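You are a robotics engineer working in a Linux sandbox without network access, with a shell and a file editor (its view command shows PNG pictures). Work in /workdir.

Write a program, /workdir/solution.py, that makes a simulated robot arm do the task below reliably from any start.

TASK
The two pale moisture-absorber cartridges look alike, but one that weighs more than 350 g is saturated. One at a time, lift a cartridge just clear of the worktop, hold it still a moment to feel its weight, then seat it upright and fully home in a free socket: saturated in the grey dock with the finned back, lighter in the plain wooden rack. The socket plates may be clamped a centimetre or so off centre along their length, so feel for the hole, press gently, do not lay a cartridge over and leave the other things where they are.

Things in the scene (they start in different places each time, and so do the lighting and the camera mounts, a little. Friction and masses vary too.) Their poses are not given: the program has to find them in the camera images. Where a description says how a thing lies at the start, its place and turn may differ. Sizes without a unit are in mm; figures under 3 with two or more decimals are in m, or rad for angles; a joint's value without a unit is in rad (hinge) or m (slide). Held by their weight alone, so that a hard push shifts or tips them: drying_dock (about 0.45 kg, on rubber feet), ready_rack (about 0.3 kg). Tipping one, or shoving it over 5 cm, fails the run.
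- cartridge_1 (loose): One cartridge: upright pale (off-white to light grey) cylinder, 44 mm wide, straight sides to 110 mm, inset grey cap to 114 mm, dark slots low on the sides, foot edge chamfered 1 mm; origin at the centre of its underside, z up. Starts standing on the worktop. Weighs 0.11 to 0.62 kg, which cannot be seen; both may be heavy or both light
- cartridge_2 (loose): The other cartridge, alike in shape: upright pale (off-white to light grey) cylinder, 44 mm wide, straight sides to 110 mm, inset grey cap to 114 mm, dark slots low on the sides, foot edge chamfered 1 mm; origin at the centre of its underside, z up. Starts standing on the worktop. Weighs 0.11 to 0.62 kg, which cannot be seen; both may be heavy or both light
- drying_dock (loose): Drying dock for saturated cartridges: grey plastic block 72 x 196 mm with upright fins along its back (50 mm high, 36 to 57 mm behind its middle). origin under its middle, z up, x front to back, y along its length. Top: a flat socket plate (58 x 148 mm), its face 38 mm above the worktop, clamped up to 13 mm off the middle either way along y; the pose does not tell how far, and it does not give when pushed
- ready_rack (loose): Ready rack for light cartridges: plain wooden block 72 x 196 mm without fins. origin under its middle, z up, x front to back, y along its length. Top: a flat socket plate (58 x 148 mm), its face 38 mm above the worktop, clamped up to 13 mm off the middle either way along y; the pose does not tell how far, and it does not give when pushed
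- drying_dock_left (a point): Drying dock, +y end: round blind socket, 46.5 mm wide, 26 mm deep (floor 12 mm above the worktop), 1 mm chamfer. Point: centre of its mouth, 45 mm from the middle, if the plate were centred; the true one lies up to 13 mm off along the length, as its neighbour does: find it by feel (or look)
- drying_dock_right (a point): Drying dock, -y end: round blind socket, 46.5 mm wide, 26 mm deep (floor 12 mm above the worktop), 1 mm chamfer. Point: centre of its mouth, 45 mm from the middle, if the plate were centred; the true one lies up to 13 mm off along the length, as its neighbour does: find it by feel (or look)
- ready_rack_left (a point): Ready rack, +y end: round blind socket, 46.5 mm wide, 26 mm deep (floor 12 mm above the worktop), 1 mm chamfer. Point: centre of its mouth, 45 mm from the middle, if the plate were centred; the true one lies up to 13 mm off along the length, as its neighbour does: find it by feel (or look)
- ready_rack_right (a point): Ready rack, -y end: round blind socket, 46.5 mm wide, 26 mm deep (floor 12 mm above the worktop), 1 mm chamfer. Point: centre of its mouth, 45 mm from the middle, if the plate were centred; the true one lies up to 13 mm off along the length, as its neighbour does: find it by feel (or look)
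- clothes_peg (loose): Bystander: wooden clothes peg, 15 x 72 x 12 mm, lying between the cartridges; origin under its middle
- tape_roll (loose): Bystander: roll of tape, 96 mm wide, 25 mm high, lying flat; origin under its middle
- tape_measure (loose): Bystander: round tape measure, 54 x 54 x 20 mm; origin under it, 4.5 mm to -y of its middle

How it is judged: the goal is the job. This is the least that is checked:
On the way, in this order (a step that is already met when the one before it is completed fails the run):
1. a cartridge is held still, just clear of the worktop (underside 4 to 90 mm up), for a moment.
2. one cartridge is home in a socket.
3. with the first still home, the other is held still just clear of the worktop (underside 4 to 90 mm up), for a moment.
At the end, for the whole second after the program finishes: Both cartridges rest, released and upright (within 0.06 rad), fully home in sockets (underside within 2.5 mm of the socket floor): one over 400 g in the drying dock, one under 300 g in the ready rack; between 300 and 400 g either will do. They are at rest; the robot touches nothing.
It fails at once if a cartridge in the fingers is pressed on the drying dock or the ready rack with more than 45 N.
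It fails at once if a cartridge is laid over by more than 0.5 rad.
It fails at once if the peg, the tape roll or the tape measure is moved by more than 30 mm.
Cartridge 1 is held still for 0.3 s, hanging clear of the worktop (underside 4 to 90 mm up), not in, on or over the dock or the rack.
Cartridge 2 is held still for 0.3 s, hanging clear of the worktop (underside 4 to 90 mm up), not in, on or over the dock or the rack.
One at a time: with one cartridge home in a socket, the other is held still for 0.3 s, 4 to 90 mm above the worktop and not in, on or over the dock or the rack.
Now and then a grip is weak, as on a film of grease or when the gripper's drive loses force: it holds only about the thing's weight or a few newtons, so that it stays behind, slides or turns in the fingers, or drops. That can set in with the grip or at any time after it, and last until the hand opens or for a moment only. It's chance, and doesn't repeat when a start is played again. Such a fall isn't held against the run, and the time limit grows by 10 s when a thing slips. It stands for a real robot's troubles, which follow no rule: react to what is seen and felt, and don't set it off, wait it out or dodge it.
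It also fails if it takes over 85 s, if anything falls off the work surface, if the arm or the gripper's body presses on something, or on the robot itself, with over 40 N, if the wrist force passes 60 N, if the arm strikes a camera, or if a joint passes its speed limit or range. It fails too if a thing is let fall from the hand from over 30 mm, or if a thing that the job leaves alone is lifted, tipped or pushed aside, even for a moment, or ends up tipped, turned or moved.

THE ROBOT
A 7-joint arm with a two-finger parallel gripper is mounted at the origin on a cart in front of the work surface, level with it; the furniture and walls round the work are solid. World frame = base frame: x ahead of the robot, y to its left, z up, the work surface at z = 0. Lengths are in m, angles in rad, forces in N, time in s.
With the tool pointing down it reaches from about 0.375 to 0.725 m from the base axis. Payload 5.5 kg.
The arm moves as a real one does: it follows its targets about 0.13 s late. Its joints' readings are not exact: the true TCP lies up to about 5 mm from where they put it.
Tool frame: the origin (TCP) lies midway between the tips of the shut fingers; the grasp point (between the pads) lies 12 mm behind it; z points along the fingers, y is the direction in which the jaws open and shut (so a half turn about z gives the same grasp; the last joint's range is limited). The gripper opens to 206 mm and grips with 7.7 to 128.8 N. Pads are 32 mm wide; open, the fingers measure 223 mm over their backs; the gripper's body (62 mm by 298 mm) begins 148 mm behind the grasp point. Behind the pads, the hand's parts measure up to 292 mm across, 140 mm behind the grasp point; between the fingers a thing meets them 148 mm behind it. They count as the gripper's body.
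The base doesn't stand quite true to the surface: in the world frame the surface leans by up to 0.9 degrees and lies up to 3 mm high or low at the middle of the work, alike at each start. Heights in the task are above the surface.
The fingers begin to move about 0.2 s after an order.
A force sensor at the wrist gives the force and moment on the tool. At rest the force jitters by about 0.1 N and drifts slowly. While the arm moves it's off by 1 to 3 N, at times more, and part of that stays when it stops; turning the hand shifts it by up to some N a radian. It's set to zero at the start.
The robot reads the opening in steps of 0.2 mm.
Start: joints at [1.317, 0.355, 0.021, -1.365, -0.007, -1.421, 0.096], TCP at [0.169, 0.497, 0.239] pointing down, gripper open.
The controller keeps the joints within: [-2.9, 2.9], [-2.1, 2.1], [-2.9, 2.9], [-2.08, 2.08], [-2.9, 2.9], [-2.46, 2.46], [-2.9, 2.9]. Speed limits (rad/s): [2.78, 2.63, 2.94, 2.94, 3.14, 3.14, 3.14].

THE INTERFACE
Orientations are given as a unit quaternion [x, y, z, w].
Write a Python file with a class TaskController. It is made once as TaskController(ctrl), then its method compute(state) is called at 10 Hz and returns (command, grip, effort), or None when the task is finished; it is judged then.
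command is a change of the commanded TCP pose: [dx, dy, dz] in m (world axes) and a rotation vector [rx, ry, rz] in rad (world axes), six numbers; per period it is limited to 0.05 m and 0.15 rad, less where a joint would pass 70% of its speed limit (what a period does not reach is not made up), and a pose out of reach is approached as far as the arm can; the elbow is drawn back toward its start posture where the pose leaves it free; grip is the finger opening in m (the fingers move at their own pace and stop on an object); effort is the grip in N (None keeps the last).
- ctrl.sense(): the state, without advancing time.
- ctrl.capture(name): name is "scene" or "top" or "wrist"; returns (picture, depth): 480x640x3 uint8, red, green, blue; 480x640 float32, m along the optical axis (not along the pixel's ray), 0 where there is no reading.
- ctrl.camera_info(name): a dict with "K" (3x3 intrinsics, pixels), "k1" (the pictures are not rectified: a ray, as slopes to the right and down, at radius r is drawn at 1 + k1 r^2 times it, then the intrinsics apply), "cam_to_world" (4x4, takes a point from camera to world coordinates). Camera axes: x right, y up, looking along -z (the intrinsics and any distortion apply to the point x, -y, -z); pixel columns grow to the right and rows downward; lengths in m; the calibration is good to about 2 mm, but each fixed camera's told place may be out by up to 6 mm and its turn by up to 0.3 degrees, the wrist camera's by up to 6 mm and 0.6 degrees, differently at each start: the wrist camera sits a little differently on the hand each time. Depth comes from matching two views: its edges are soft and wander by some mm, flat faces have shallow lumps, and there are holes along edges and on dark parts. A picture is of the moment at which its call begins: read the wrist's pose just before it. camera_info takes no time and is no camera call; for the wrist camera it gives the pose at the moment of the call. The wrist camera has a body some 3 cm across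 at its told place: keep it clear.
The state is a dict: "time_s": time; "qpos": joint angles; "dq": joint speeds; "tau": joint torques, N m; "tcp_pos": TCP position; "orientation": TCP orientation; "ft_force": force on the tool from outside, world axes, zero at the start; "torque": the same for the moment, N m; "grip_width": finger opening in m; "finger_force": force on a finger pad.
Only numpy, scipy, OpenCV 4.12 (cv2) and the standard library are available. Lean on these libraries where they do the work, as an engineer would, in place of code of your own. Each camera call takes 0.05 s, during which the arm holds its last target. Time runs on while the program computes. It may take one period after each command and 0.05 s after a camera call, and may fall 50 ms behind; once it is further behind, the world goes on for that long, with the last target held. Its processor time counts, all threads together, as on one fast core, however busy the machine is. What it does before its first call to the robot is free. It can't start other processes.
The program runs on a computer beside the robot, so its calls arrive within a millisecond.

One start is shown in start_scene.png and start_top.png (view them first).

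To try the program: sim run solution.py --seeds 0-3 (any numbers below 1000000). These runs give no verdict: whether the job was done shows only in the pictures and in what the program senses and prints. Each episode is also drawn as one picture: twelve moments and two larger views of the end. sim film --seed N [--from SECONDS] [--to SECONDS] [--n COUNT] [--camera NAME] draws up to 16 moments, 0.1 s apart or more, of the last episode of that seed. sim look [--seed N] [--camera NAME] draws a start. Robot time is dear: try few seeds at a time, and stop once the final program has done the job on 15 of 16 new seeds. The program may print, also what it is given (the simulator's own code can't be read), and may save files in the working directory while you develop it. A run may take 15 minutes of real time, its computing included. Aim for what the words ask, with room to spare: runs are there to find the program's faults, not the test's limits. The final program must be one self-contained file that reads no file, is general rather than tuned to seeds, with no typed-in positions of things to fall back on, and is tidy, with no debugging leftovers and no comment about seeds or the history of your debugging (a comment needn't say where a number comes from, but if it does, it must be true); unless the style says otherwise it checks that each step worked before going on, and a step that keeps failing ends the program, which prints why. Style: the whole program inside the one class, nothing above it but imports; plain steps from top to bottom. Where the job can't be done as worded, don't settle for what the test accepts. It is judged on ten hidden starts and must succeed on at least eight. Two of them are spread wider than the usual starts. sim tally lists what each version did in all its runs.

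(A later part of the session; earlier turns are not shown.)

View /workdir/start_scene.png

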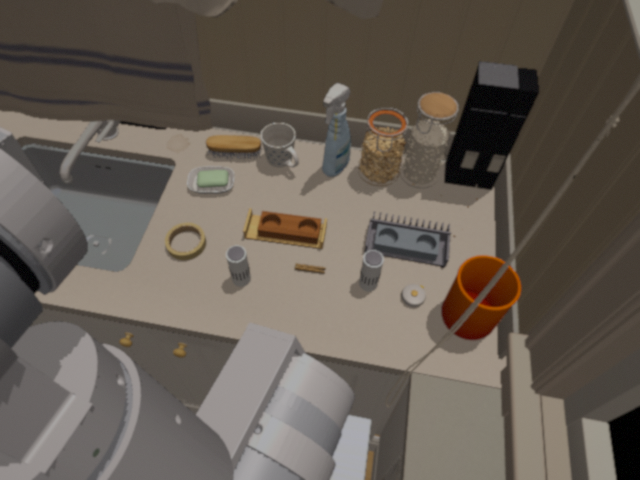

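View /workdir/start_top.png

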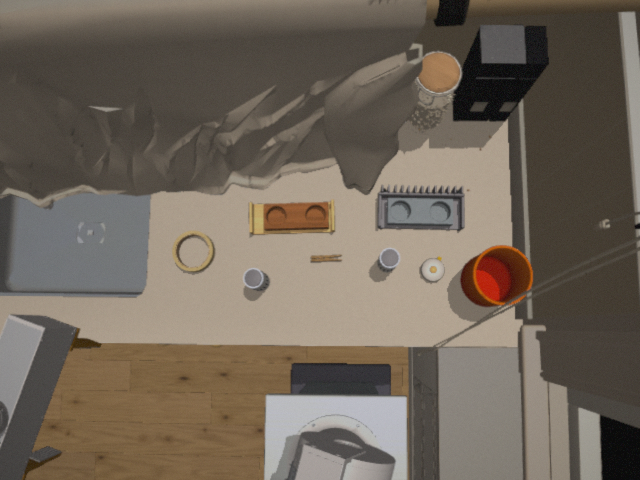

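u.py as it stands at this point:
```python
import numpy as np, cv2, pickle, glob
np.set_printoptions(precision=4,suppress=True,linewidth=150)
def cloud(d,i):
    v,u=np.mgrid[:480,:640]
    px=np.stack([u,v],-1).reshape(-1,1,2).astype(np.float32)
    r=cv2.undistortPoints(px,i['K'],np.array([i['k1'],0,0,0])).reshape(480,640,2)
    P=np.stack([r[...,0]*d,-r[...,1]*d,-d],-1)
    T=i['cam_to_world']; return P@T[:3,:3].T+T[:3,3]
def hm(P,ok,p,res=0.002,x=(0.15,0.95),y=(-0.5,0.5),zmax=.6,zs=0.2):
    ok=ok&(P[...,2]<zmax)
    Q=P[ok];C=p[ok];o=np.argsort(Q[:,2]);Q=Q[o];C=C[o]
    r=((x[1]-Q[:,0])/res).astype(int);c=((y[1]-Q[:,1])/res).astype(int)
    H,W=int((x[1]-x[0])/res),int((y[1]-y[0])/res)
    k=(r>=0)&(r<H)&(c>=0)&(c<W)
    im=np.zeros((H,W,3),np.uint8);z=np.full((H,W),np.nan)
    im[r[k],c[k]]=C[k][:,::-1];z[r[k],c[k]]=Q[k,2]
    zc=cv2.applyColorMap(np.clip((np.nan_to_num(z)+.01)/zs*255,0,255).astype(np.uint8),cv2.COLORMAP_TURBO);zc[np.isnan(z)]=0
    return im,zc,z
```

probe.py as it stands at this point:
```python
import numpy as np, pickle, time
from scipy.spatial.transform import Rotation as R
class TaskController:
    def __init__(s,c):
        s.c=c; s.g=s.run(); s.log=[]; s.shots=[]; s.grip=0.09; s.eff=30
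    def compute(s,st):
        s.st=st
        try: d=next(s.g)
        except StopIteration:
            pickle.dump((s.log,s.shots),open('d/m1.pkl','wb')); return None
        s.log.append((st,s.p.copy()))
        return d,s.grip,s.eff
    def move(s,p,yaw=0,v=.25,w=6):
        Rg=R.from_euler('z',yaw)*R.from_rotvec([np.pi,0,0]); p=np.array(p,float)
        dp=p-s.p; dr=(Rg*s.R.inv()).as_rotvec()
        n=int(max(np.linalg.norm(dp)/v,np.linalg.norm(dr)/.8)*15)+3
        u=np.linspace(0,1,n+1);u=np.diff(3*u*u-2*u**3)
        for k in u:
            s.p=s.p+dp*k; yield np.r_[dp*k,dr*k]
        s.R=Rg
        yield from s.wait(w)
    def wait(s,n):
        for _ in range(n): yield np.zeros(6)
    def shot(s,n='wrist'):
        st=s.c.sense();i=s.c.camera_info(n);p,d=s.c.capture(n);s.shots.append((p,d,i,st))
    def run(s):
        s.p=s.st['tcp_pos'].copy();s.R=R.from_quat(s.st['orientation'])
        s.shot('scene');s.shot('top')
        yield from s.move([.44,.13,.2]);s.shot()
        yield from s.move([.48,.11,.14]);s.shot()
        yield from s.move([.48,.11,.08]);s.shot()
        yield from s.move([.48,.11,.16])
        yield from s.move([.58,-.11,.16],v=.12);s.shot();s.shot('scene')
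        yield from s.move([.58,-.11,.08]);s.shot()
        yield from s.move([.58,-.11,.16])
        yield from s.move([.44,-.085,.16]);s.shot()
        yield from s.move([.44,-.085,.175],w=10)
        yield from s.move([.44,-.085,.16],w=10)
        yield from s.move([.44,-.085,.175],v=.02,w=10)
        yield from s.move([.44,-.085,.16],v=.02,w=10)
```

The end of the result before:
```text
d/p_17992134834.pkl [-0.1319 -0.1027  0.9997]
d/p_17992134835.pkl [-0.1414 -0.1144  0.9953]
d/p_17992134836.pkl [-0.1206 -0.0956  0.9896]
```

```bash
cd /workdir; sed -i 's/\[.44,.13,.2\]/[.44,.22,.2]/; s/\.48,\.11,/.47,.225,/' probe.py; sed -i 's/\.58,-\.11/.60,-.11/' probe.py; sim run probe.py --seeds 3
```

```text
seed 3: ran (25.85 s)
  peaks (forces smoothed over 0.04 s; joint_speed as a share of its limit): {'wrist_N': 2.47, 'joint_speed': 0.21}
seed 3 drawn, picture: /workdir/pics/film_4_3.png
1 run
```

```bash
cd /workdir; python3 -c "
from u import *
log,sh=pickle.load(open('d/m1.pkl','rb'))
for st,p in log[::2]: print('%.2f'%st['time_s'],p,(st['tcp_pos']-p)*1e3,st['ft_force'].round(2),st['torque'].round(2),st['tau'][[1,3]].round(2))
ims=[];
for p,d,i,st in sh[2:]:
    P=cloud(d,i)
    zc=cv2.applyColorMap(np.clip((P[...,2]+.01)/.15*255,0,255).astype(np.uint8),cv2.COLORMAP_TURBO);zc[d==0]=0
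    ims.append(np.vstack([p[...,::-1],zc]))
ims.append(ims[0]*0)
cv2.imwrite('m.png',np.hstack(ims[:3]));cv2.imwrite('m2.png',np.hstack([ims[3],ims[5],ims[6]]))
"
```

View /workdir/pics/film_4_3.png

View /workdir/m.png

View /workdir/m2.png

```text
0.00 [0.17   0.4955 0.2379] [-1.1725  1.1965  0.1648] [0. 0. 0.] [-0.   -0.   -0.01] [-64.49  37.69]
0.30 [0.1788 0.4865 0.2367] [-9.9659 10.1841  1.4089] [-0.6   0.41 -0.27] [ 0.03  0.06 -0.  ] [-92.75  23.09]
0.50 [0.1951 0.4699 0.2344] [-18.0906  20.0361   2.9363] [-1.22 -0.47  0.17] [0.08 0.05 0.  ] [-107.25   11.67]
0.70 [0.2172 0.4473 0.2313] [-23.2921  23.9185   3.5602] [-0.    0.48 -0.15] [0.02 0.03 0.  ] [-94.91  18.12]
0.90 [0.2438 0.4202 0.2276] [-27.8506  29.168    4.5838] [-0.01  1.37 -1.  ] [ 0.04  0.02 -0.  ] [-91.52  17.21]
1.10 [0.2734 0.39   0.2234] [-31.2001  32.4275   4.9043] [ 0.22  0.38 -0.94] [0.01 0.02 0.01] [-86.75  19.26]
1.30 [0.3044 0.3584 0.2191] [-32.9262  34.2839   5.1509] [-0.16 -0.38 -0.37] [0.02 0.01 0.01] [-82.23  20.1 ]
1.50 [0.3355 0.3267 0.2147] [-33.0191  34.5601   5.5735] [-0.89  0.07 -1.61] [-0.01  0.01  0.  ] [-59.55  20.82]
1.70 [0.365  0.2965 0.2105] [-31.1583  33.4539   8.1412] [ 0.51 -0.11  1.41] [-0.02 -0.   -0.  ] [-6.01 20.78]
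1.90 [0.3916 0.2694 0.2068] [-29.3039  28.7967   6.7401] [ 0.33 -0.97 -1.51] [-0.02 -0.02 -0.01] [-18.98  38.02]
2.10 [0.4138 0.2468 0.2037] [-26.1231  22.4982   4.7542] [-1.06 -0.64 -0.06] [-0.05 -0.02 -0.  ] [-23.85  39.99]
2.30 [0.43   0.2302 0.2014] [-19.4253  16.2055   4.1592] [ 1.15 -1.04 -0.25] [-0.05 -0.01 -0.  ] [-23.31  39.38]
2.50 [0.4388 0.2212 0.2002] [-10.2458   8.9916   2.6267] [ 0.12 -0.9  -0.56] [-0.01 -0.03 -0.  ] [-37.68  34.98]
2.70 [0.44 0.22 0.2 ] [-1.3274 -0.1742  1.0365] [ 0.49 -1.13 -1.06] [-0.1  -0.04 -0.02] [-42.63  34.62]
2.90 [0.44 0.22 0.2 ] [-0.3659  2.2747 -0.4852] [-0.17 -0.32 -0.47] [ 0.03 -0.01 -0.01] [-84.    24.94]
3.10 [0.44 0.22 0.2 ] [ 1.0209  2.2742 -0.3548] [-0.1  -0.36 -0.5 ] [ 0.03 -0.01 -0.  ] [-100.56   15.27]
3.30 [0.4417 0.2203 0.1967] [-1.5003  0.55    3.5832] [ 0.04 -0.61 -0.42] [-0.    0.02 -0.01] [-90.44  19.22]
3.55 [0.4518 0.222  0.1764] [-9.043  -0.5235 22.5669] [-0.99  0.12  0.98] [-0.02  0.07 -0.01] [-5.92 13.93]
3.75 [0.4641 0.224  0.1519] [-11.8697  -0.9464  29.7084] [-0.45  0.05  0.75] [0.01 0.02 0.  ] [-4.95 16.89]
3.95 [0.47  0.225 0.14 ] [-7.1665 -1.9568 13.5985] [ 0.45 -0.07 -0.82] [-0.01 -0.02 -0.  ] [-56.77  19.72]
4.15 [0.47  0.225 0.14 ] [-1.0792 -0.1351  0.0838] [ 0.42 -0.39 -1.38] [ 0.01 -0.03 -0.02] [-67.92  18.13]
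4.35 [0.47  0.225 0.14 ] [-0.3937  0.2841 -1.3382] [-0.28 -0.5  -0.33] [ 0.01 -0.01 -0.  ] [-107.89   16.23]
4.55 [0.47  0.225 0.14 ] [-0.3858  0.4158 -0.8189] [-0.39 -0.23  0.02] [ 0.    0.01 -0.  ] [-101.74   17.06]
4.80 [0.47   0.225  0.1244] [ 0.425   0.6337 15.6367] [-0.43 -0.16 -0.08] [0.   0.03 0.  ] [-88.17  11.12]
5.00 [0.47   0.225  0.0956] [ 2.7936  1.8763 34.8401] [ 0.09 -0.38  1.12] [ 0.01  0.   -0.  ] [6.55 5.61]
5.20 [0.47  0.225 0.08 ] [ 0.4905 -0.5729 20.6213] [-0.53 -0.52 -1.09] [0.01 0.02 0.  ] [-46.44  20.88]
5.40 [0.47  0.225 0.08 ] [-0.695  -1.5326  1.8001] [-0.07 -0.37 -1.27] [-0.01  0.01 -0.01] [-66.47  24.35]
5.60 [0.47  0.225 0.08 ] [0.3123 0.3098 0.4194] [ 0.18 -0.38 -0.34] [-0.02  0.   -0.02] [-66.91  17.23]
5.80 [0.47  0.225 0.08 ] [-0.0071  1.5393 -0.2161] [ 0.39 -0.36 -0.22] [ 0.01 -0.01 -0.01] [-87.14  13.61]
6.05 [0.47   0.225  0.0959] [ -0.4776   0.4133 -16.723 ] [ 0.01 -0.21 -0.54] [ 0.01  0.   -0.01] [-122.8    22.17]
6.25 [0.47   0.225  0.1285] [ -3.2981  -1.5908 -37.0042] [-1.31 -0.17 -1.78] [-0.06  0.09 -0.  ] [-131.24   53.2 ]
6.45 [0.47   0.225  0.1556] [  0.3735   0.6081 -30.2208] [ 0.44 -0.54 -0.1 ] [ 0.   -0.01 -0.  ] [-96.83  35.5 ]
6.65 [0.47  0.225 0.16 ] [ 1.6945  1.3743 -5.997 ] [0.16 0.62 0.79] [0.01 0.02 0.01] [-75.43  25.88]
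6.85 [0.47  0.225 0.16 ] [0.9994 0.9177 0.7249] [-0.26 -0.22 -0.3 ] [ 0.01  0.01 -0.  ] [-85.84  28.  ]
7.05 [0.47  0.225 0.16 ] [0.7869 0.7658 0.5478] [-0.19 -0.27 -0.37] [ 0.01  0.02 -0.  ] [-92.05  23.12]
7.25 [0.4702 0.2246 0.16  ] [0.897  1.3916 0.4078] [-0.05 -0.39 -0.59] [-0.    0.02 -0.  ] [-104.13   16.07]
7.45 [0.4715 0.2211 0.16  ] [-0.8446  4.1631  0.488 ] [-0.42 -0.09 -0.35] [ 0.02  0.03 -0.  ] [-98.4   17.73]
7.65 [0.4741 0.2144 0.16  ] [-2.6339  7.3963  0.4694] [-0.23 -0.25 -0.26] [ 0.02  0.01 -0.01] [-98.94  17.36]
7.85 [0.4778 0.2049 0.16  ] [-4.0193 10.202   0.4378] [-0.33 -0.67 -0.17] [0.03 0.03 0.01] [-98.96  17.38]
8.05 [0.4825 0.1929 0.16  ] [-5.3343 12.9038  0.4138] [ 0.02 -0.32 -0.08] [ 0.01  0.01 -0.  ] [-98.47  17.54]
8.25 [0.488  0.1785 0.16  ] [-6.4613 15.6916  0.3727] [-0.57  0.3  -0.49] [0.01 0.01 0.  ] [-98.02  17.69]
8.45 [0.4943 0.1623 0.16  ] [-7.4857 18.2784  0.3666] [-0.14 -0.22 -0.3 ] [ 0.02  0.01 -0.01] [-89.59  21.03]
8.65 [0.5013 0.1444 0.16  ] [-8.7609 19.8439  0.4298] [0.24 0.67 0.05] [ 0.04  0.   -0.  ] [-63.41  33.64]
8.85 [0.5087 0.1252 0.16  ] [-8.2979 19.8472  1.7301] [-0.5  -0.03 -0.25] [0.01 0.02 0.  ] [-23.83  39.29]
9.05 [0.5166 0.105  0.16  ] [-6.6477 22.2076  1.3342] [ 0.19  0.73 -0.9 ] [ 0.02  0.02 -0.  ] [-35.32  36.94]
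9.25 [0.5247 0.0841 0.16  ] [-7.8647 22.8112  0.3812] [-0.41  0.02  0.03] [ 0.02  0.03 -0.01] [-35.57  38.58]
9.45 [0.5329 0.0628 0.16  ] [-8.3314 22.632   0.5475] [-0.72 -0.51  0.14] [ 0.02  0.01 -0.01] [-34.36  38.14]
9.65 [0.5412 0.0415 0.16  ] [-8.6675 21.5107  0.6712] [-0.44 -0.29 -0.37] [ 0.01  0.03 -0.02] [-35.5   38.49]
9.85 [0.5494 0.0204 0.16  ] [-8.7933 22.1803  0.5317] [ 0.07 -0.77 -0.15] [-0.    0.01  0.01] [-36.55  38.53]
10.05 [ 0.5574 -0.0002  0.16  ] [-8.625  23.7083  0.2699] [ 0.07  0.52 -0.85] [ 0.    0.01 -0.01] [-38.12  38.56]
10.25 [ 0.5651 -0.02    0.16  ] [-8.1869 22.4405  0.3166] [ 0.23 -0.94 -0.46] [-0.01 -0.01 -0.  ] [-39.63  38.55]
10.45 [ 0.5723 -0.0385  0.16  ] [-7.6276 20.8112  0.3756] [-1.03 -0.31 -0.64] [-0.01  0.03  0.  ] [-41.44  38.46]
10.65 [ 0.5789 -0.0556  0.16  ] [-7.0084 19.0826  0.3951] [-0.87 -0.3  -1.4 ] [-0.    0.01  0.  ] [-43.41  38.36]
10.85 [ 0.5848 -0.071   0.16  ] [-6.2698 17.1275  0.4042] [ 0.36  0.36 -0.58] [-0.01 -0.    0.01] [-45.37  38.16]
11.05 [ 0.59   -0.0842  0.16  ] [-5.4132 14.877   0.4023] [-0.27 -0.25 -0.13] [-0.01  0.01  0.  ] [-47.42  37.93]
11.25 [ 0.5942 -0.095   0.16  ] [-4.4288 12.3023  0.397 ] [-0.46  0.16 -0.48] [-0.02 -0.01  0.  ] [-49.4   37.63]
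11.45 [ 0.5973 -0.1031  0.16  ] [-3.3086  9.4065  0.3983] [-0.69 -0.11 -0.44] [-0.01  0.01  0.01] [-51.28  37.26]
11.65 [ 0.5993 -0.1082  0.16  ] [-2.0722  6.1767  0.395 ] [ 0.28 -0.6  -0.47] [-0.01  0.   -0.02] [-52.98  36.88]
11.85 [ 0.6  -0.11  0.16] [-0.6971  2.6205  0.3888] [ 0.05 -0.29 -0.76] [-0.01 -0.02 -0.01] [-54.41  36.46]
12.05 [ 0.6  -0.11  0.16] [0.0739 0.5599 0.368 ] [-0.15 -0.28 -0.6 ] [-0.01  0.03  0.01] [-56.15  36.45]
12.25 [ 0.6  -0.11  0.16] [0.5238 0.5926 0.1952] [-0.02 -0.11 -0.33] [-0.    0.    0.01] [-68.71  31.46]
12.45 [ 0.6  -0.11  0.16] [0.9347 0.4651 0.0371] [-0.02 -0.28 -0.41] [-0.01  0.    0.01] [-86.59  23.63]
12.75 [ 0.6    -0.11    0.1441] [ 0.0648  0.3992 14.9142] [ 0.47 -0.5  -0.06] [ 0.01 -0.04  0.  ] [-105.74   12.05]
12.95 [ 0.6    -0.11    0.1115] [ 1.3414  0.4486 37.8671] [1.22 0.09 1.84] [ 0.01 -0.02  0.01] [-13.97   5.64]
13.15 [ 0.6    -0.11    0.0844] [ 0.1747  1.2032 33.0611] [ 0.82 -0.2  -0.81] [0.03 0.02 0.  ] [-47.81  20.03]
13.35 [ 0.6  -0.11  0.08] [-1.8538 -0.4134  8.4051] [-0.28 -0.66 -0.85] [-0.    0.01  0.  ] [-70.83  28.81]
13.55 [ 0.6  -0.11  0.08] [-0.8112 -1.6692  0.8717] [-0.26 -0.36 -0.48] [ 0. -0. -0.] [-64.87  23.34]
13.75 [ 0.6  -0.11  0.08] [ 0.074  -0.7086  0.8698] [-0.07 -0.27 -0.08] [ 0.   -0.   -0.01] [-65.72  22.07]
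13.95 [ 0.6    -0.11    0.0844] [ 0.2652 -0.6941 -3.5576] [-0.07 -0.09 -0.21] [ 0.01  0.01 -0.  ] [-67.47  19.21]
14.20 [ 0.6    -0.11    0.1115] [ -0.9032  -0.1188 -30.2136] [ 0.7  -0.71 -2.53] [-0.06 -0.08 -0.01] [-150.63   49.8 ]
14.40 [ 0.6    -0.11    0.1441] [ -1.5273   4.741  -38.7959] [ 0.06 -0.08 -0.63] [ 0.01 -0.02  0.  ] [-123.9    41.95]
14.60 [ 0.6  -0.11  0.16] [  1.8257   4.8224 -19.7136] [-0.12 -0.87  0.45] [-0.01  0.03  0.  ] [-103.14   33.28]
14.80 [ 0.6  -0.11  0.16] [ 2.4012  3.1643 -0.8561] [ 0.09 -0.76  0.78] [ 0.  0. -0.] [-99.    25.18]
15.00 [ 0.6  -0.11  0.16] [0.6885 1.1024 0.0312] [-0.24 -0.34 -0.62] [-0.01  0.03 -0.01] [-111.08   27.68]
15.20 [ 0.6  -0.11  0.16] [0.5752 0.5162 0.0052] [-0.09 -0.47 -0.48] [ 0.    0.03 -0.02] [-120.39   24.45]
15.40 [ 0.5881 -0.1081  0.16  ] [12.554  -1.4291  0.8348] [ 0.64 -0.28 -0.58] [-0.01 -0.06 -0.01] [-130.47    9.17]
15.60 [ 0.5585 -0.1035  0.16  ] [30.764  -5.6899  0.3496] [ 1.84 -0.23 -1.03] [-0.03 -0.18 -0.  ] [-156.04   -1.62]
15.80 [ 0.52   -0.0975  0.16  ] [39.4606 -9.2929  0.0805] [ 1.03 -0.59 -0.8 ] [-0.02 -0.05  0.01] [-132.38    8.54]
16.00 [ 0.4815 -0.0915  0.16  ] [39.8045 -9.1121  0.4198] [ 0.92 -0.62 -0.83] [ 0.01 -0.02 -0.  ] [-110.45   15.57]
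16.20 [ 0.4519 -0.0869  0.16  ] [30.2754 -7.5138  0.5586] [-0.25 -0.05 -0.28] [0.01 0.04 0.  ] [-87.59  22.06]
16.40 [ 0.44  -0.085  0.16 ] [11.1945 -4.3842  0.7101] [-1.78 -0.6  -0.12] [ 0.01  0.09 -0.  ] [-63.02  28.26]
16.60 [ 0.44  -0.085  0.16 ] [-0.6513 -1.0958  0.8999] [-1.15  0.18 -0.56] [ 0.03  0.09 -0.  ] [-53.35  28.76]
16.80 [ 0.44  -0.085  0.16 ] [ 0.0341 -0.0275  0.9505] [-0.13 -0.25 -0.81] [ 0.01  0.02 -0.  ] [-44.9   27.03]
17.00 [ 0.44  -0.085  0.16 ] [-0.0489  0.1946  1.0086] [-0.3  -0.29 -0.55] [ 0.01 -0.   -0.  ] [-29.07  29.73]
17.25 [ 0.44   -0.085   0.1711] [ -0.173    0.3784 -10.1086] [-0.55 -0.34 -1.16] [ 0.02  0.07 -0.  ] [-27.41  42.15]
17.45 [ 0.44  -0.085  0.175] [ 0.112   0.5559 -7.9134] [-0.36 -0.34 -1.4 ] [-0.    0.03 -0.  ] [-99.96  36.03]
17.65 [ 0.44  -0.085  0.175] [2.1529 0.5217 0.057 ] [-0.16 -0.4  -0.56] [-0.    0.06 -0.01] [-73.33  28.84]
17.85 [ 0.44  -0.085  0.175] [1.3255 0.4231 0.6591] [ 0.05  0.06 -0.31] [ 0.   -0.    0.02] [-81.36  25.16]
18.05 [ 0.44  -0.085  0.175] [0.9991 0.3399 0.7098] [ 0.08 -0.22 -0.39] [0. 0. 0.] [-81.78  22.53]
18.25 [ 0.44  -0.085  0.175] [0.7799 0.1817 0.7614] [ 0.36 -0.33 -0.36] [-0.    0.02 -0.  ] [-80.36  20.65]
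18.45 [ 0.44   -0.085   0.1711] [0.6128 0.0627 4.6945] [ 0.39 -0.28 -0.3 ] [-0.    0.    0.01] [-77.08  19.45]
18.65 [ 0.44  -0.085  0.16 ] [-0.8928  0.267  14.1219] [-0.6   0.18  0.62] [ 0.02  0.1  -0.02] [-6.59  7.36]
18.85 [ 0.44  -0.085  0.16 ] [-1.7841  0.5345  2.5813] [-0.59 -0.28 -1.17] [ 0.01  0.02 -0.01] [-30.41  27.49]
19.05 [ 0.44  -0.085  0.16 ] [-1.7257  0.5436 -0.2358] [-0.05 -0.28 -0.26] [ 0.01 -0.    0.01] [-24.32  28.98]
19.25 [ 0.44  -0.085  0.16 ] [-1.5145  0.4943 -0.2076] [-0.02 -0.43 -0.19] [ 0.01 -0.    0.  ] [-19.99  35.9 ]
19.45 [ 0.44  -0.085  0.16 ] [-0.7403  0.4416  0.1767] [-0.2  -0.43 -0.09] [ 0.  0. -0.] [-18.46  36.2 ]
19.65 [ 0.44  -0.085  0.16 ] [-0.0561  0.3898  0.2688] [ 0.04 -0.49 -0.21] [ 0.01  0.01 -0.01] [-21.6   36.02]
19.85 [ 0.44   -0.085   0.1608] [ 0.0263  0.377  -0.4906] [ 0.03 -0.59 -0.36] [-0.01  0.   -0.  ] [-21.27  36.71]
20.05 [ 0.44  -0.085  0.163] [ 0.9274  0.2723 -2.0864] [-0.31 -0.13 -0.22] [0.   0.03 0.  ] [-31.48  37.28]
20.25 [ 0.44   -0.085   0.1659] [ 1.9898  0.1884 -3.6716] [-0.12 -0.66 -0.42] [-0.   -0.   -0.01] [-58.87  36.68]
20.45 [ 0.44   -0.085   0.1691] [ 0.2132  0.4441 -4.9623] [-0.36 -0.39 -0.87] [-0.    0.02 -0.02] [-93.18  37.02]
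20.65 [ 0.44  -0.085  0.172] [ 0.2591  0.6054 -3.5139] [ 0.01 -0.35 -0.46] [ 0.01  0.   -0.  ] [-81.36  36.54]
20.85 [ 0.44   -0.085   0.1742] [ 0.3489  0.7426 -2.0437] [-0.05 -0.47 -0.33] [-0.    0.01 -0.  ] [-81.52  36.41]
21.05 [ 0.44  -0.085  0.175] [ 0.2672  0.8495 -0.6958] [-0.03 -0.2  -0.57] [0.01 0.01 0.  ] [-82.28  36.2 ]
21.25 [ 0.44  -0.085  0.175] [0.2753 0.9534 0.2688] [-0.06 -0.35 -0.35] [ 0.    0.02 -0.  ] [-81.93  36.16]
21.45 [ 0.44  -0.085  0.175] [0.1264 0.838  0.3216] [-0.06 -0.26 -0.23] [-0.    0.   -0.01] [-81.63  36.7 ]
21.65 [ 0.44  -0.085  0.175] [0.0412 0.6982 0.3437] [-0.03 -0.43 -0.44] [0.01 0.01 0.  ] [-80.67  37.24]
21.85 [ 0.44  -0.085  0.175] [0.0574 0.7881 0.3457] [ 0.16 -0.32 -0.19] [-0.    0.02  0.  ] [-79.33  37.98]
22.05 [ 0.44  -0.085  0.175] [0.3729 0.8421 0.5195] [ 0.21 -0.23 -0.46] [ 0.01  0.01 -0.  ] [-77.57  36.39]
22.25 [ 0.44   -0.085   0.1742] [0.3313 0.2754 1.4684] [-0.05 -0.22 -0.28] [-0.  0.  0.] [-74.52  35.55]
22.45 [ 0.44  -0.085  0.172] [0.3004 0.2473 3.619 ] [-0.05 -0.22 -0.19] [0.02 0.02 0.01] [-60.89  27.15]
22.65 [ 0.44   -0.085   0.1691] [1.1764 0.2926 6.258 ] [ 0.48 -0.15  0.42] [ 0.03 -0.03 -0.  ] [-29.62  13.03]
22.85 [ 0.44   -0.085   0.1659] [ 0.5134 -0.1374  5.8284] [ 0.17 -0.13 -0.27] [0.   0.03 0.01] [-14.4   18.16]
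23.05 [ 0.44  -0.085  0.163] [ 0.0854 -0.2543  4.0741] [ 0.37 -0.29 -0.28] [ 0.01  0.01 -0.  ] [-22.88  17.01]
23.25 [ 0.44   -0.085   0.1608] [ 0.0697 -0.4967  2.9969] [ 0.31  0.14 -0.22] [-0.    0.02 -0.  ] [-21.12  17.21]
23.45 [ 0.44  -0.085  0.16 ] [ 0.0339 -0.6068  1.5892] [ 0.19 -0.29 -0.5 ] [-0.01 -0.01 -0.  ] [-21.56  17.42]
23.65 [ 0.44  -0.085  0.16 ] [0.0892 0.0611 0.5202] [ 0.27 -0.14 -0.32] [ 0.    0.02 -0.02] [-21.86  17.44]
23.85 [ 0.44  -0.085  0.16 ] [0.1594 0.2394 0.4664] [ 0.02 -0.14 -0.33] [ 0.    0.01 -0.  ] [-20.84  17.3 ]
24.05 [ 0.44  -0.085  0.16 ] [0.1438 0.3232 0.4625] [ 0.15 -0.15 -0.2 ] [ 0.01  0.01 -0.  ] [-19.67  17.48]
24.25 [ 0.44  -0.085  0.16 ] [0.123  0.3542 0.4641] [ 0.02 -0.15 -0.29] [-0.    0.01 -0.01] [-18.1   17.88]
24.45 [ 0.44  -0.085  0.16 ] [0.1024 0.3674 0.4714] [ 0.04 -0.22 -0.3 ] [0.01 0.01 0.  ] [-16.15  18.35]
```

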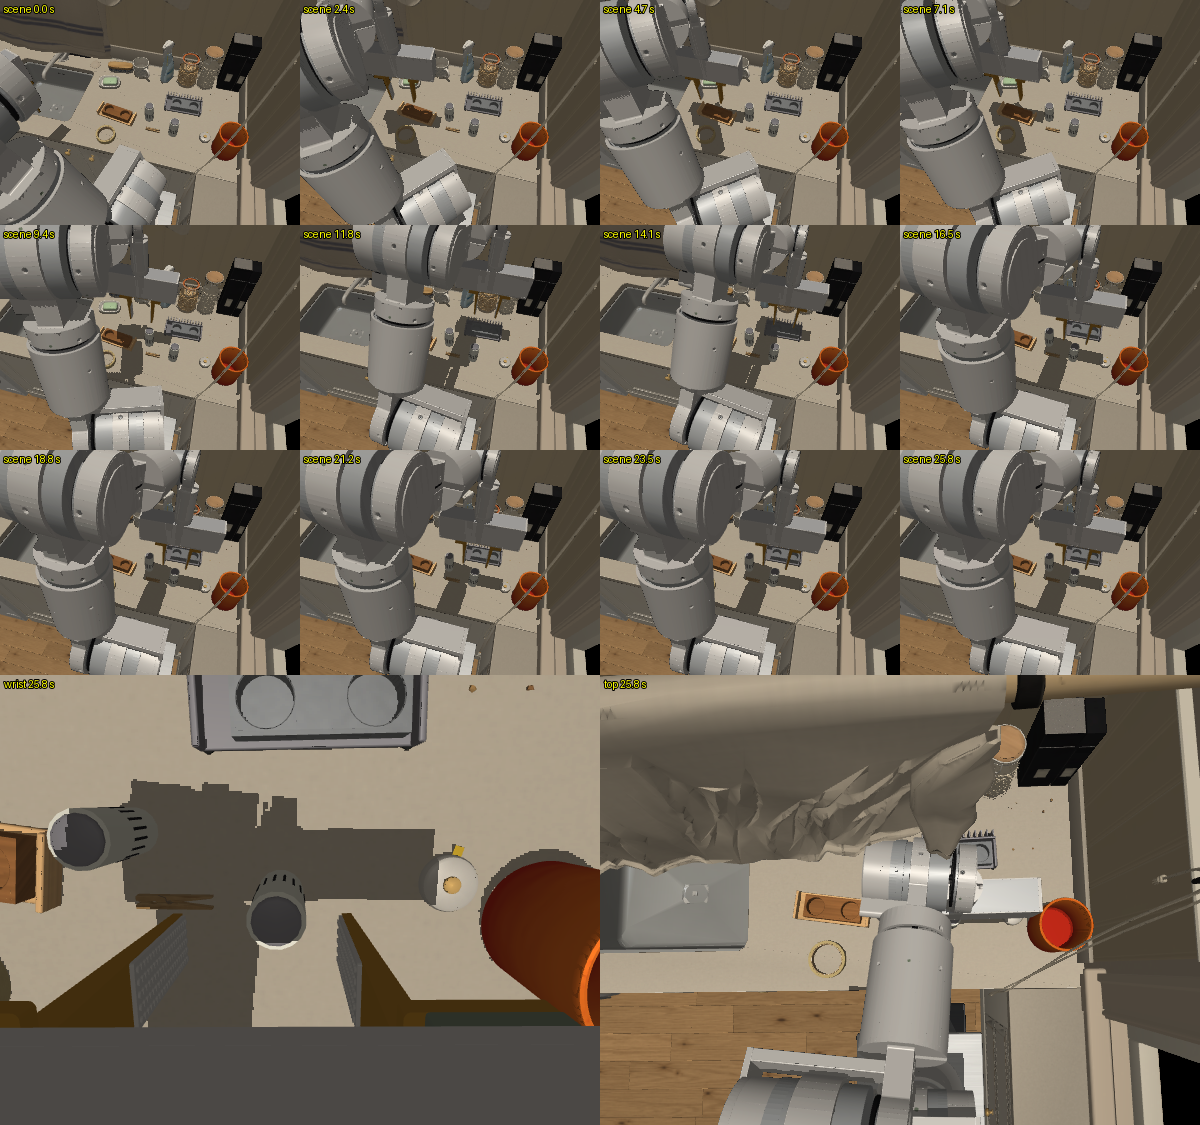

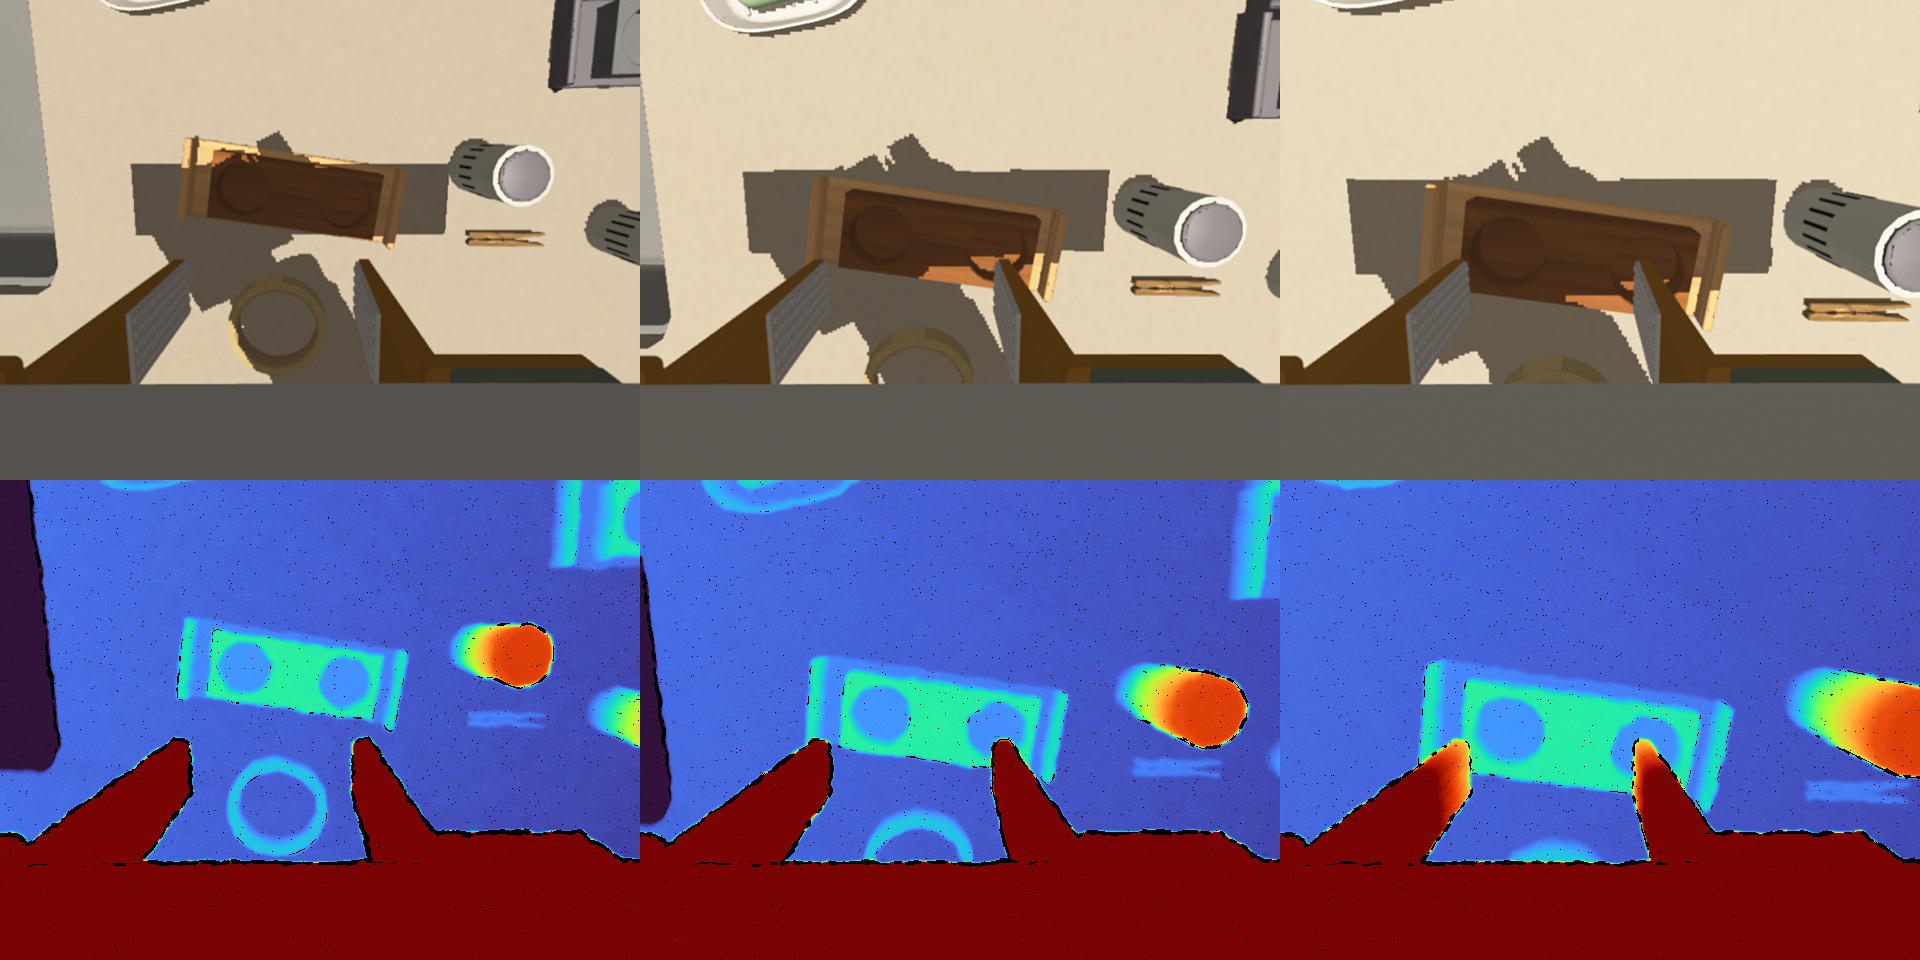

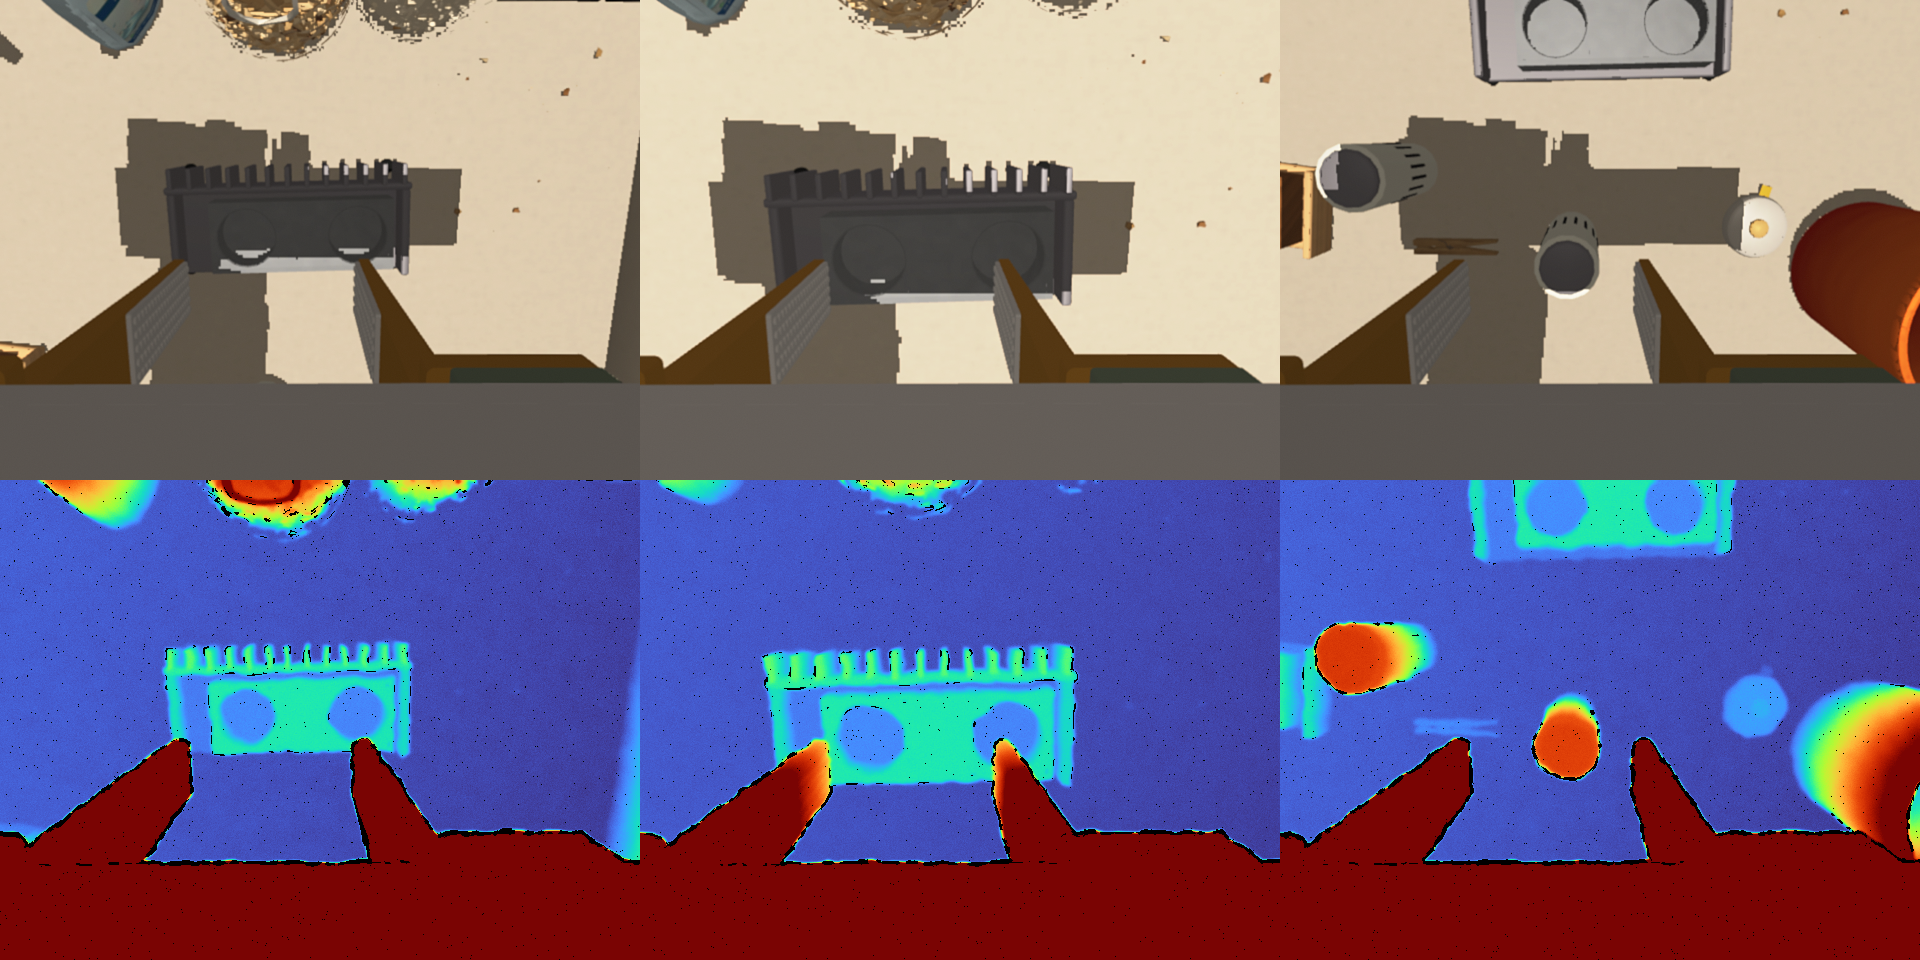

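```bash
cd /workdir; cp probe.py probe_move.py; cat > probe0.py <<'E'
import numpy as np, pickle, time
class TaskController:
    def __init__(s,c): s.c=c
    def compute(s,st):
        o={'st':st}
        for n in ('scene','top'):
            i=s.c.camera_info(n); p,d=s.c.capture(n); o[n]=(p,d,i)
        f='d/p_%d.pkl'%int(abs(i['cam_to_world'][0,3])*1e7)
        pickle.dump(o,open(f,'wb')); print(f)
        return None
E
sim run probe0.py --seeds 4-19 | grep -E "ran|d/p" | paste - -
python3 -c "
from u import *
rows=[]
for f in sorted(glob.glob('d/p_*')):
    o=pickle.load(open(f,'rb'))
    P=np.concatenate([cloud(o[n][1],o[n][2]) for n in ('scene','top')]);ok=np.concatenate([o[n][1]>0 for n in ('scene','top')]);p=np.concatenate([o[n][0] for n in ('scene','top')])
    a,b,z=hm(P,ok,p,res=.003,zmax=.5,zs=.15);rows.append(b)
rows.append(rows[0]*0)
cv2.imwrite('m.png',np.vstack([np.hstack(rows[i:i+5]) for i in range(0,20,5)]))
a,b,z=hm(P,ok,p,res=.004,zmax=.6,zs=.6,x=(0,1),y=(-.6,.6))
cv2.imwrite('m2.png',cv2.resize(b,None,fx=4,fy=4,interpolation=0))
Q=P[ok]
for nm,x0,x1,y0,y1 in (('cup',.35,.47,-.36,-.25),('spray',.72,.85,0,.06),('jar1',.74,.85,-.14,-.06),('jar2',.74,.85,-.25,-.17),('box',.78,.86,-.38,-.3)):
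    q=Q[(Q[:,0]>x0)&(Q[:,0]<x1)&(Q[:,1]>y0)&(Q[:,1]<y1)&(Q[:,2]<.5)];print(nm,np.percentile(q[:,2],[80,90,95,99]))
q=Q[(Q[:,0]>.5)&(Q[:,0]<.75)&(Q[:,2]>.2)&(Q[:,2]<.4)&(Q[:,1]<-.3)];print(np.percentile(q[:,1],[1,50,99]))
"
```

View /workdir/m.png

View /workdir/m2.png

```text
seed 4: ran (1.4 s)	    d/p_3157699.pkl
seed 5: ran (1.4 s)	    d/p_2900556.pkl
seed 6: ran (1.4 s)	    d/p_2978319.pkl
seed 7: ran (1.4 s)	    d/p_3148990.pkl
seed 8: ran (1.4 s)	    d/p_2889634.pkl
seed 9: ran (1.4 s)	    d/p_2876693.pkl
seed 10: ran (1.4 s)	    d/p_3026506.pkl
seed 11: ran (1.4 s)	    d/p_2911013.pkl
seed 12: ran (1.4 s)	    d/p_2946324.pkl
seed 13: ran (1.4 s)	    d/p_3139036.pkl
seed 14: ran (1.4 s)	    d/p_2899291.pkl
seed 15: ran (1.4 s)	    d/p_2936953.pkl
seed 16: ran (1.4 s)	    d/p_2875003.pkl
seed 17: ran (1.4 s)	    d/p_3108617.pkl
seed 18: ran (1.4 s)	    d/p_2845835.pkl
seed 19: ran (1.4 s)	    d/p_2950815.pkl
cup [0.1228 0.1471 0.1947 0.4647]
spray [0.2429 0.2719 0.2777 0.2807]
jar1 [0.1636 0.172  0.174  0.1771]
jar2 [0.2397 0.2498 0.252  0.3447]
box [0.3173 0.3241 0.3273 0.3299]
[-0.4244 -0.4181 -0.4121]
```

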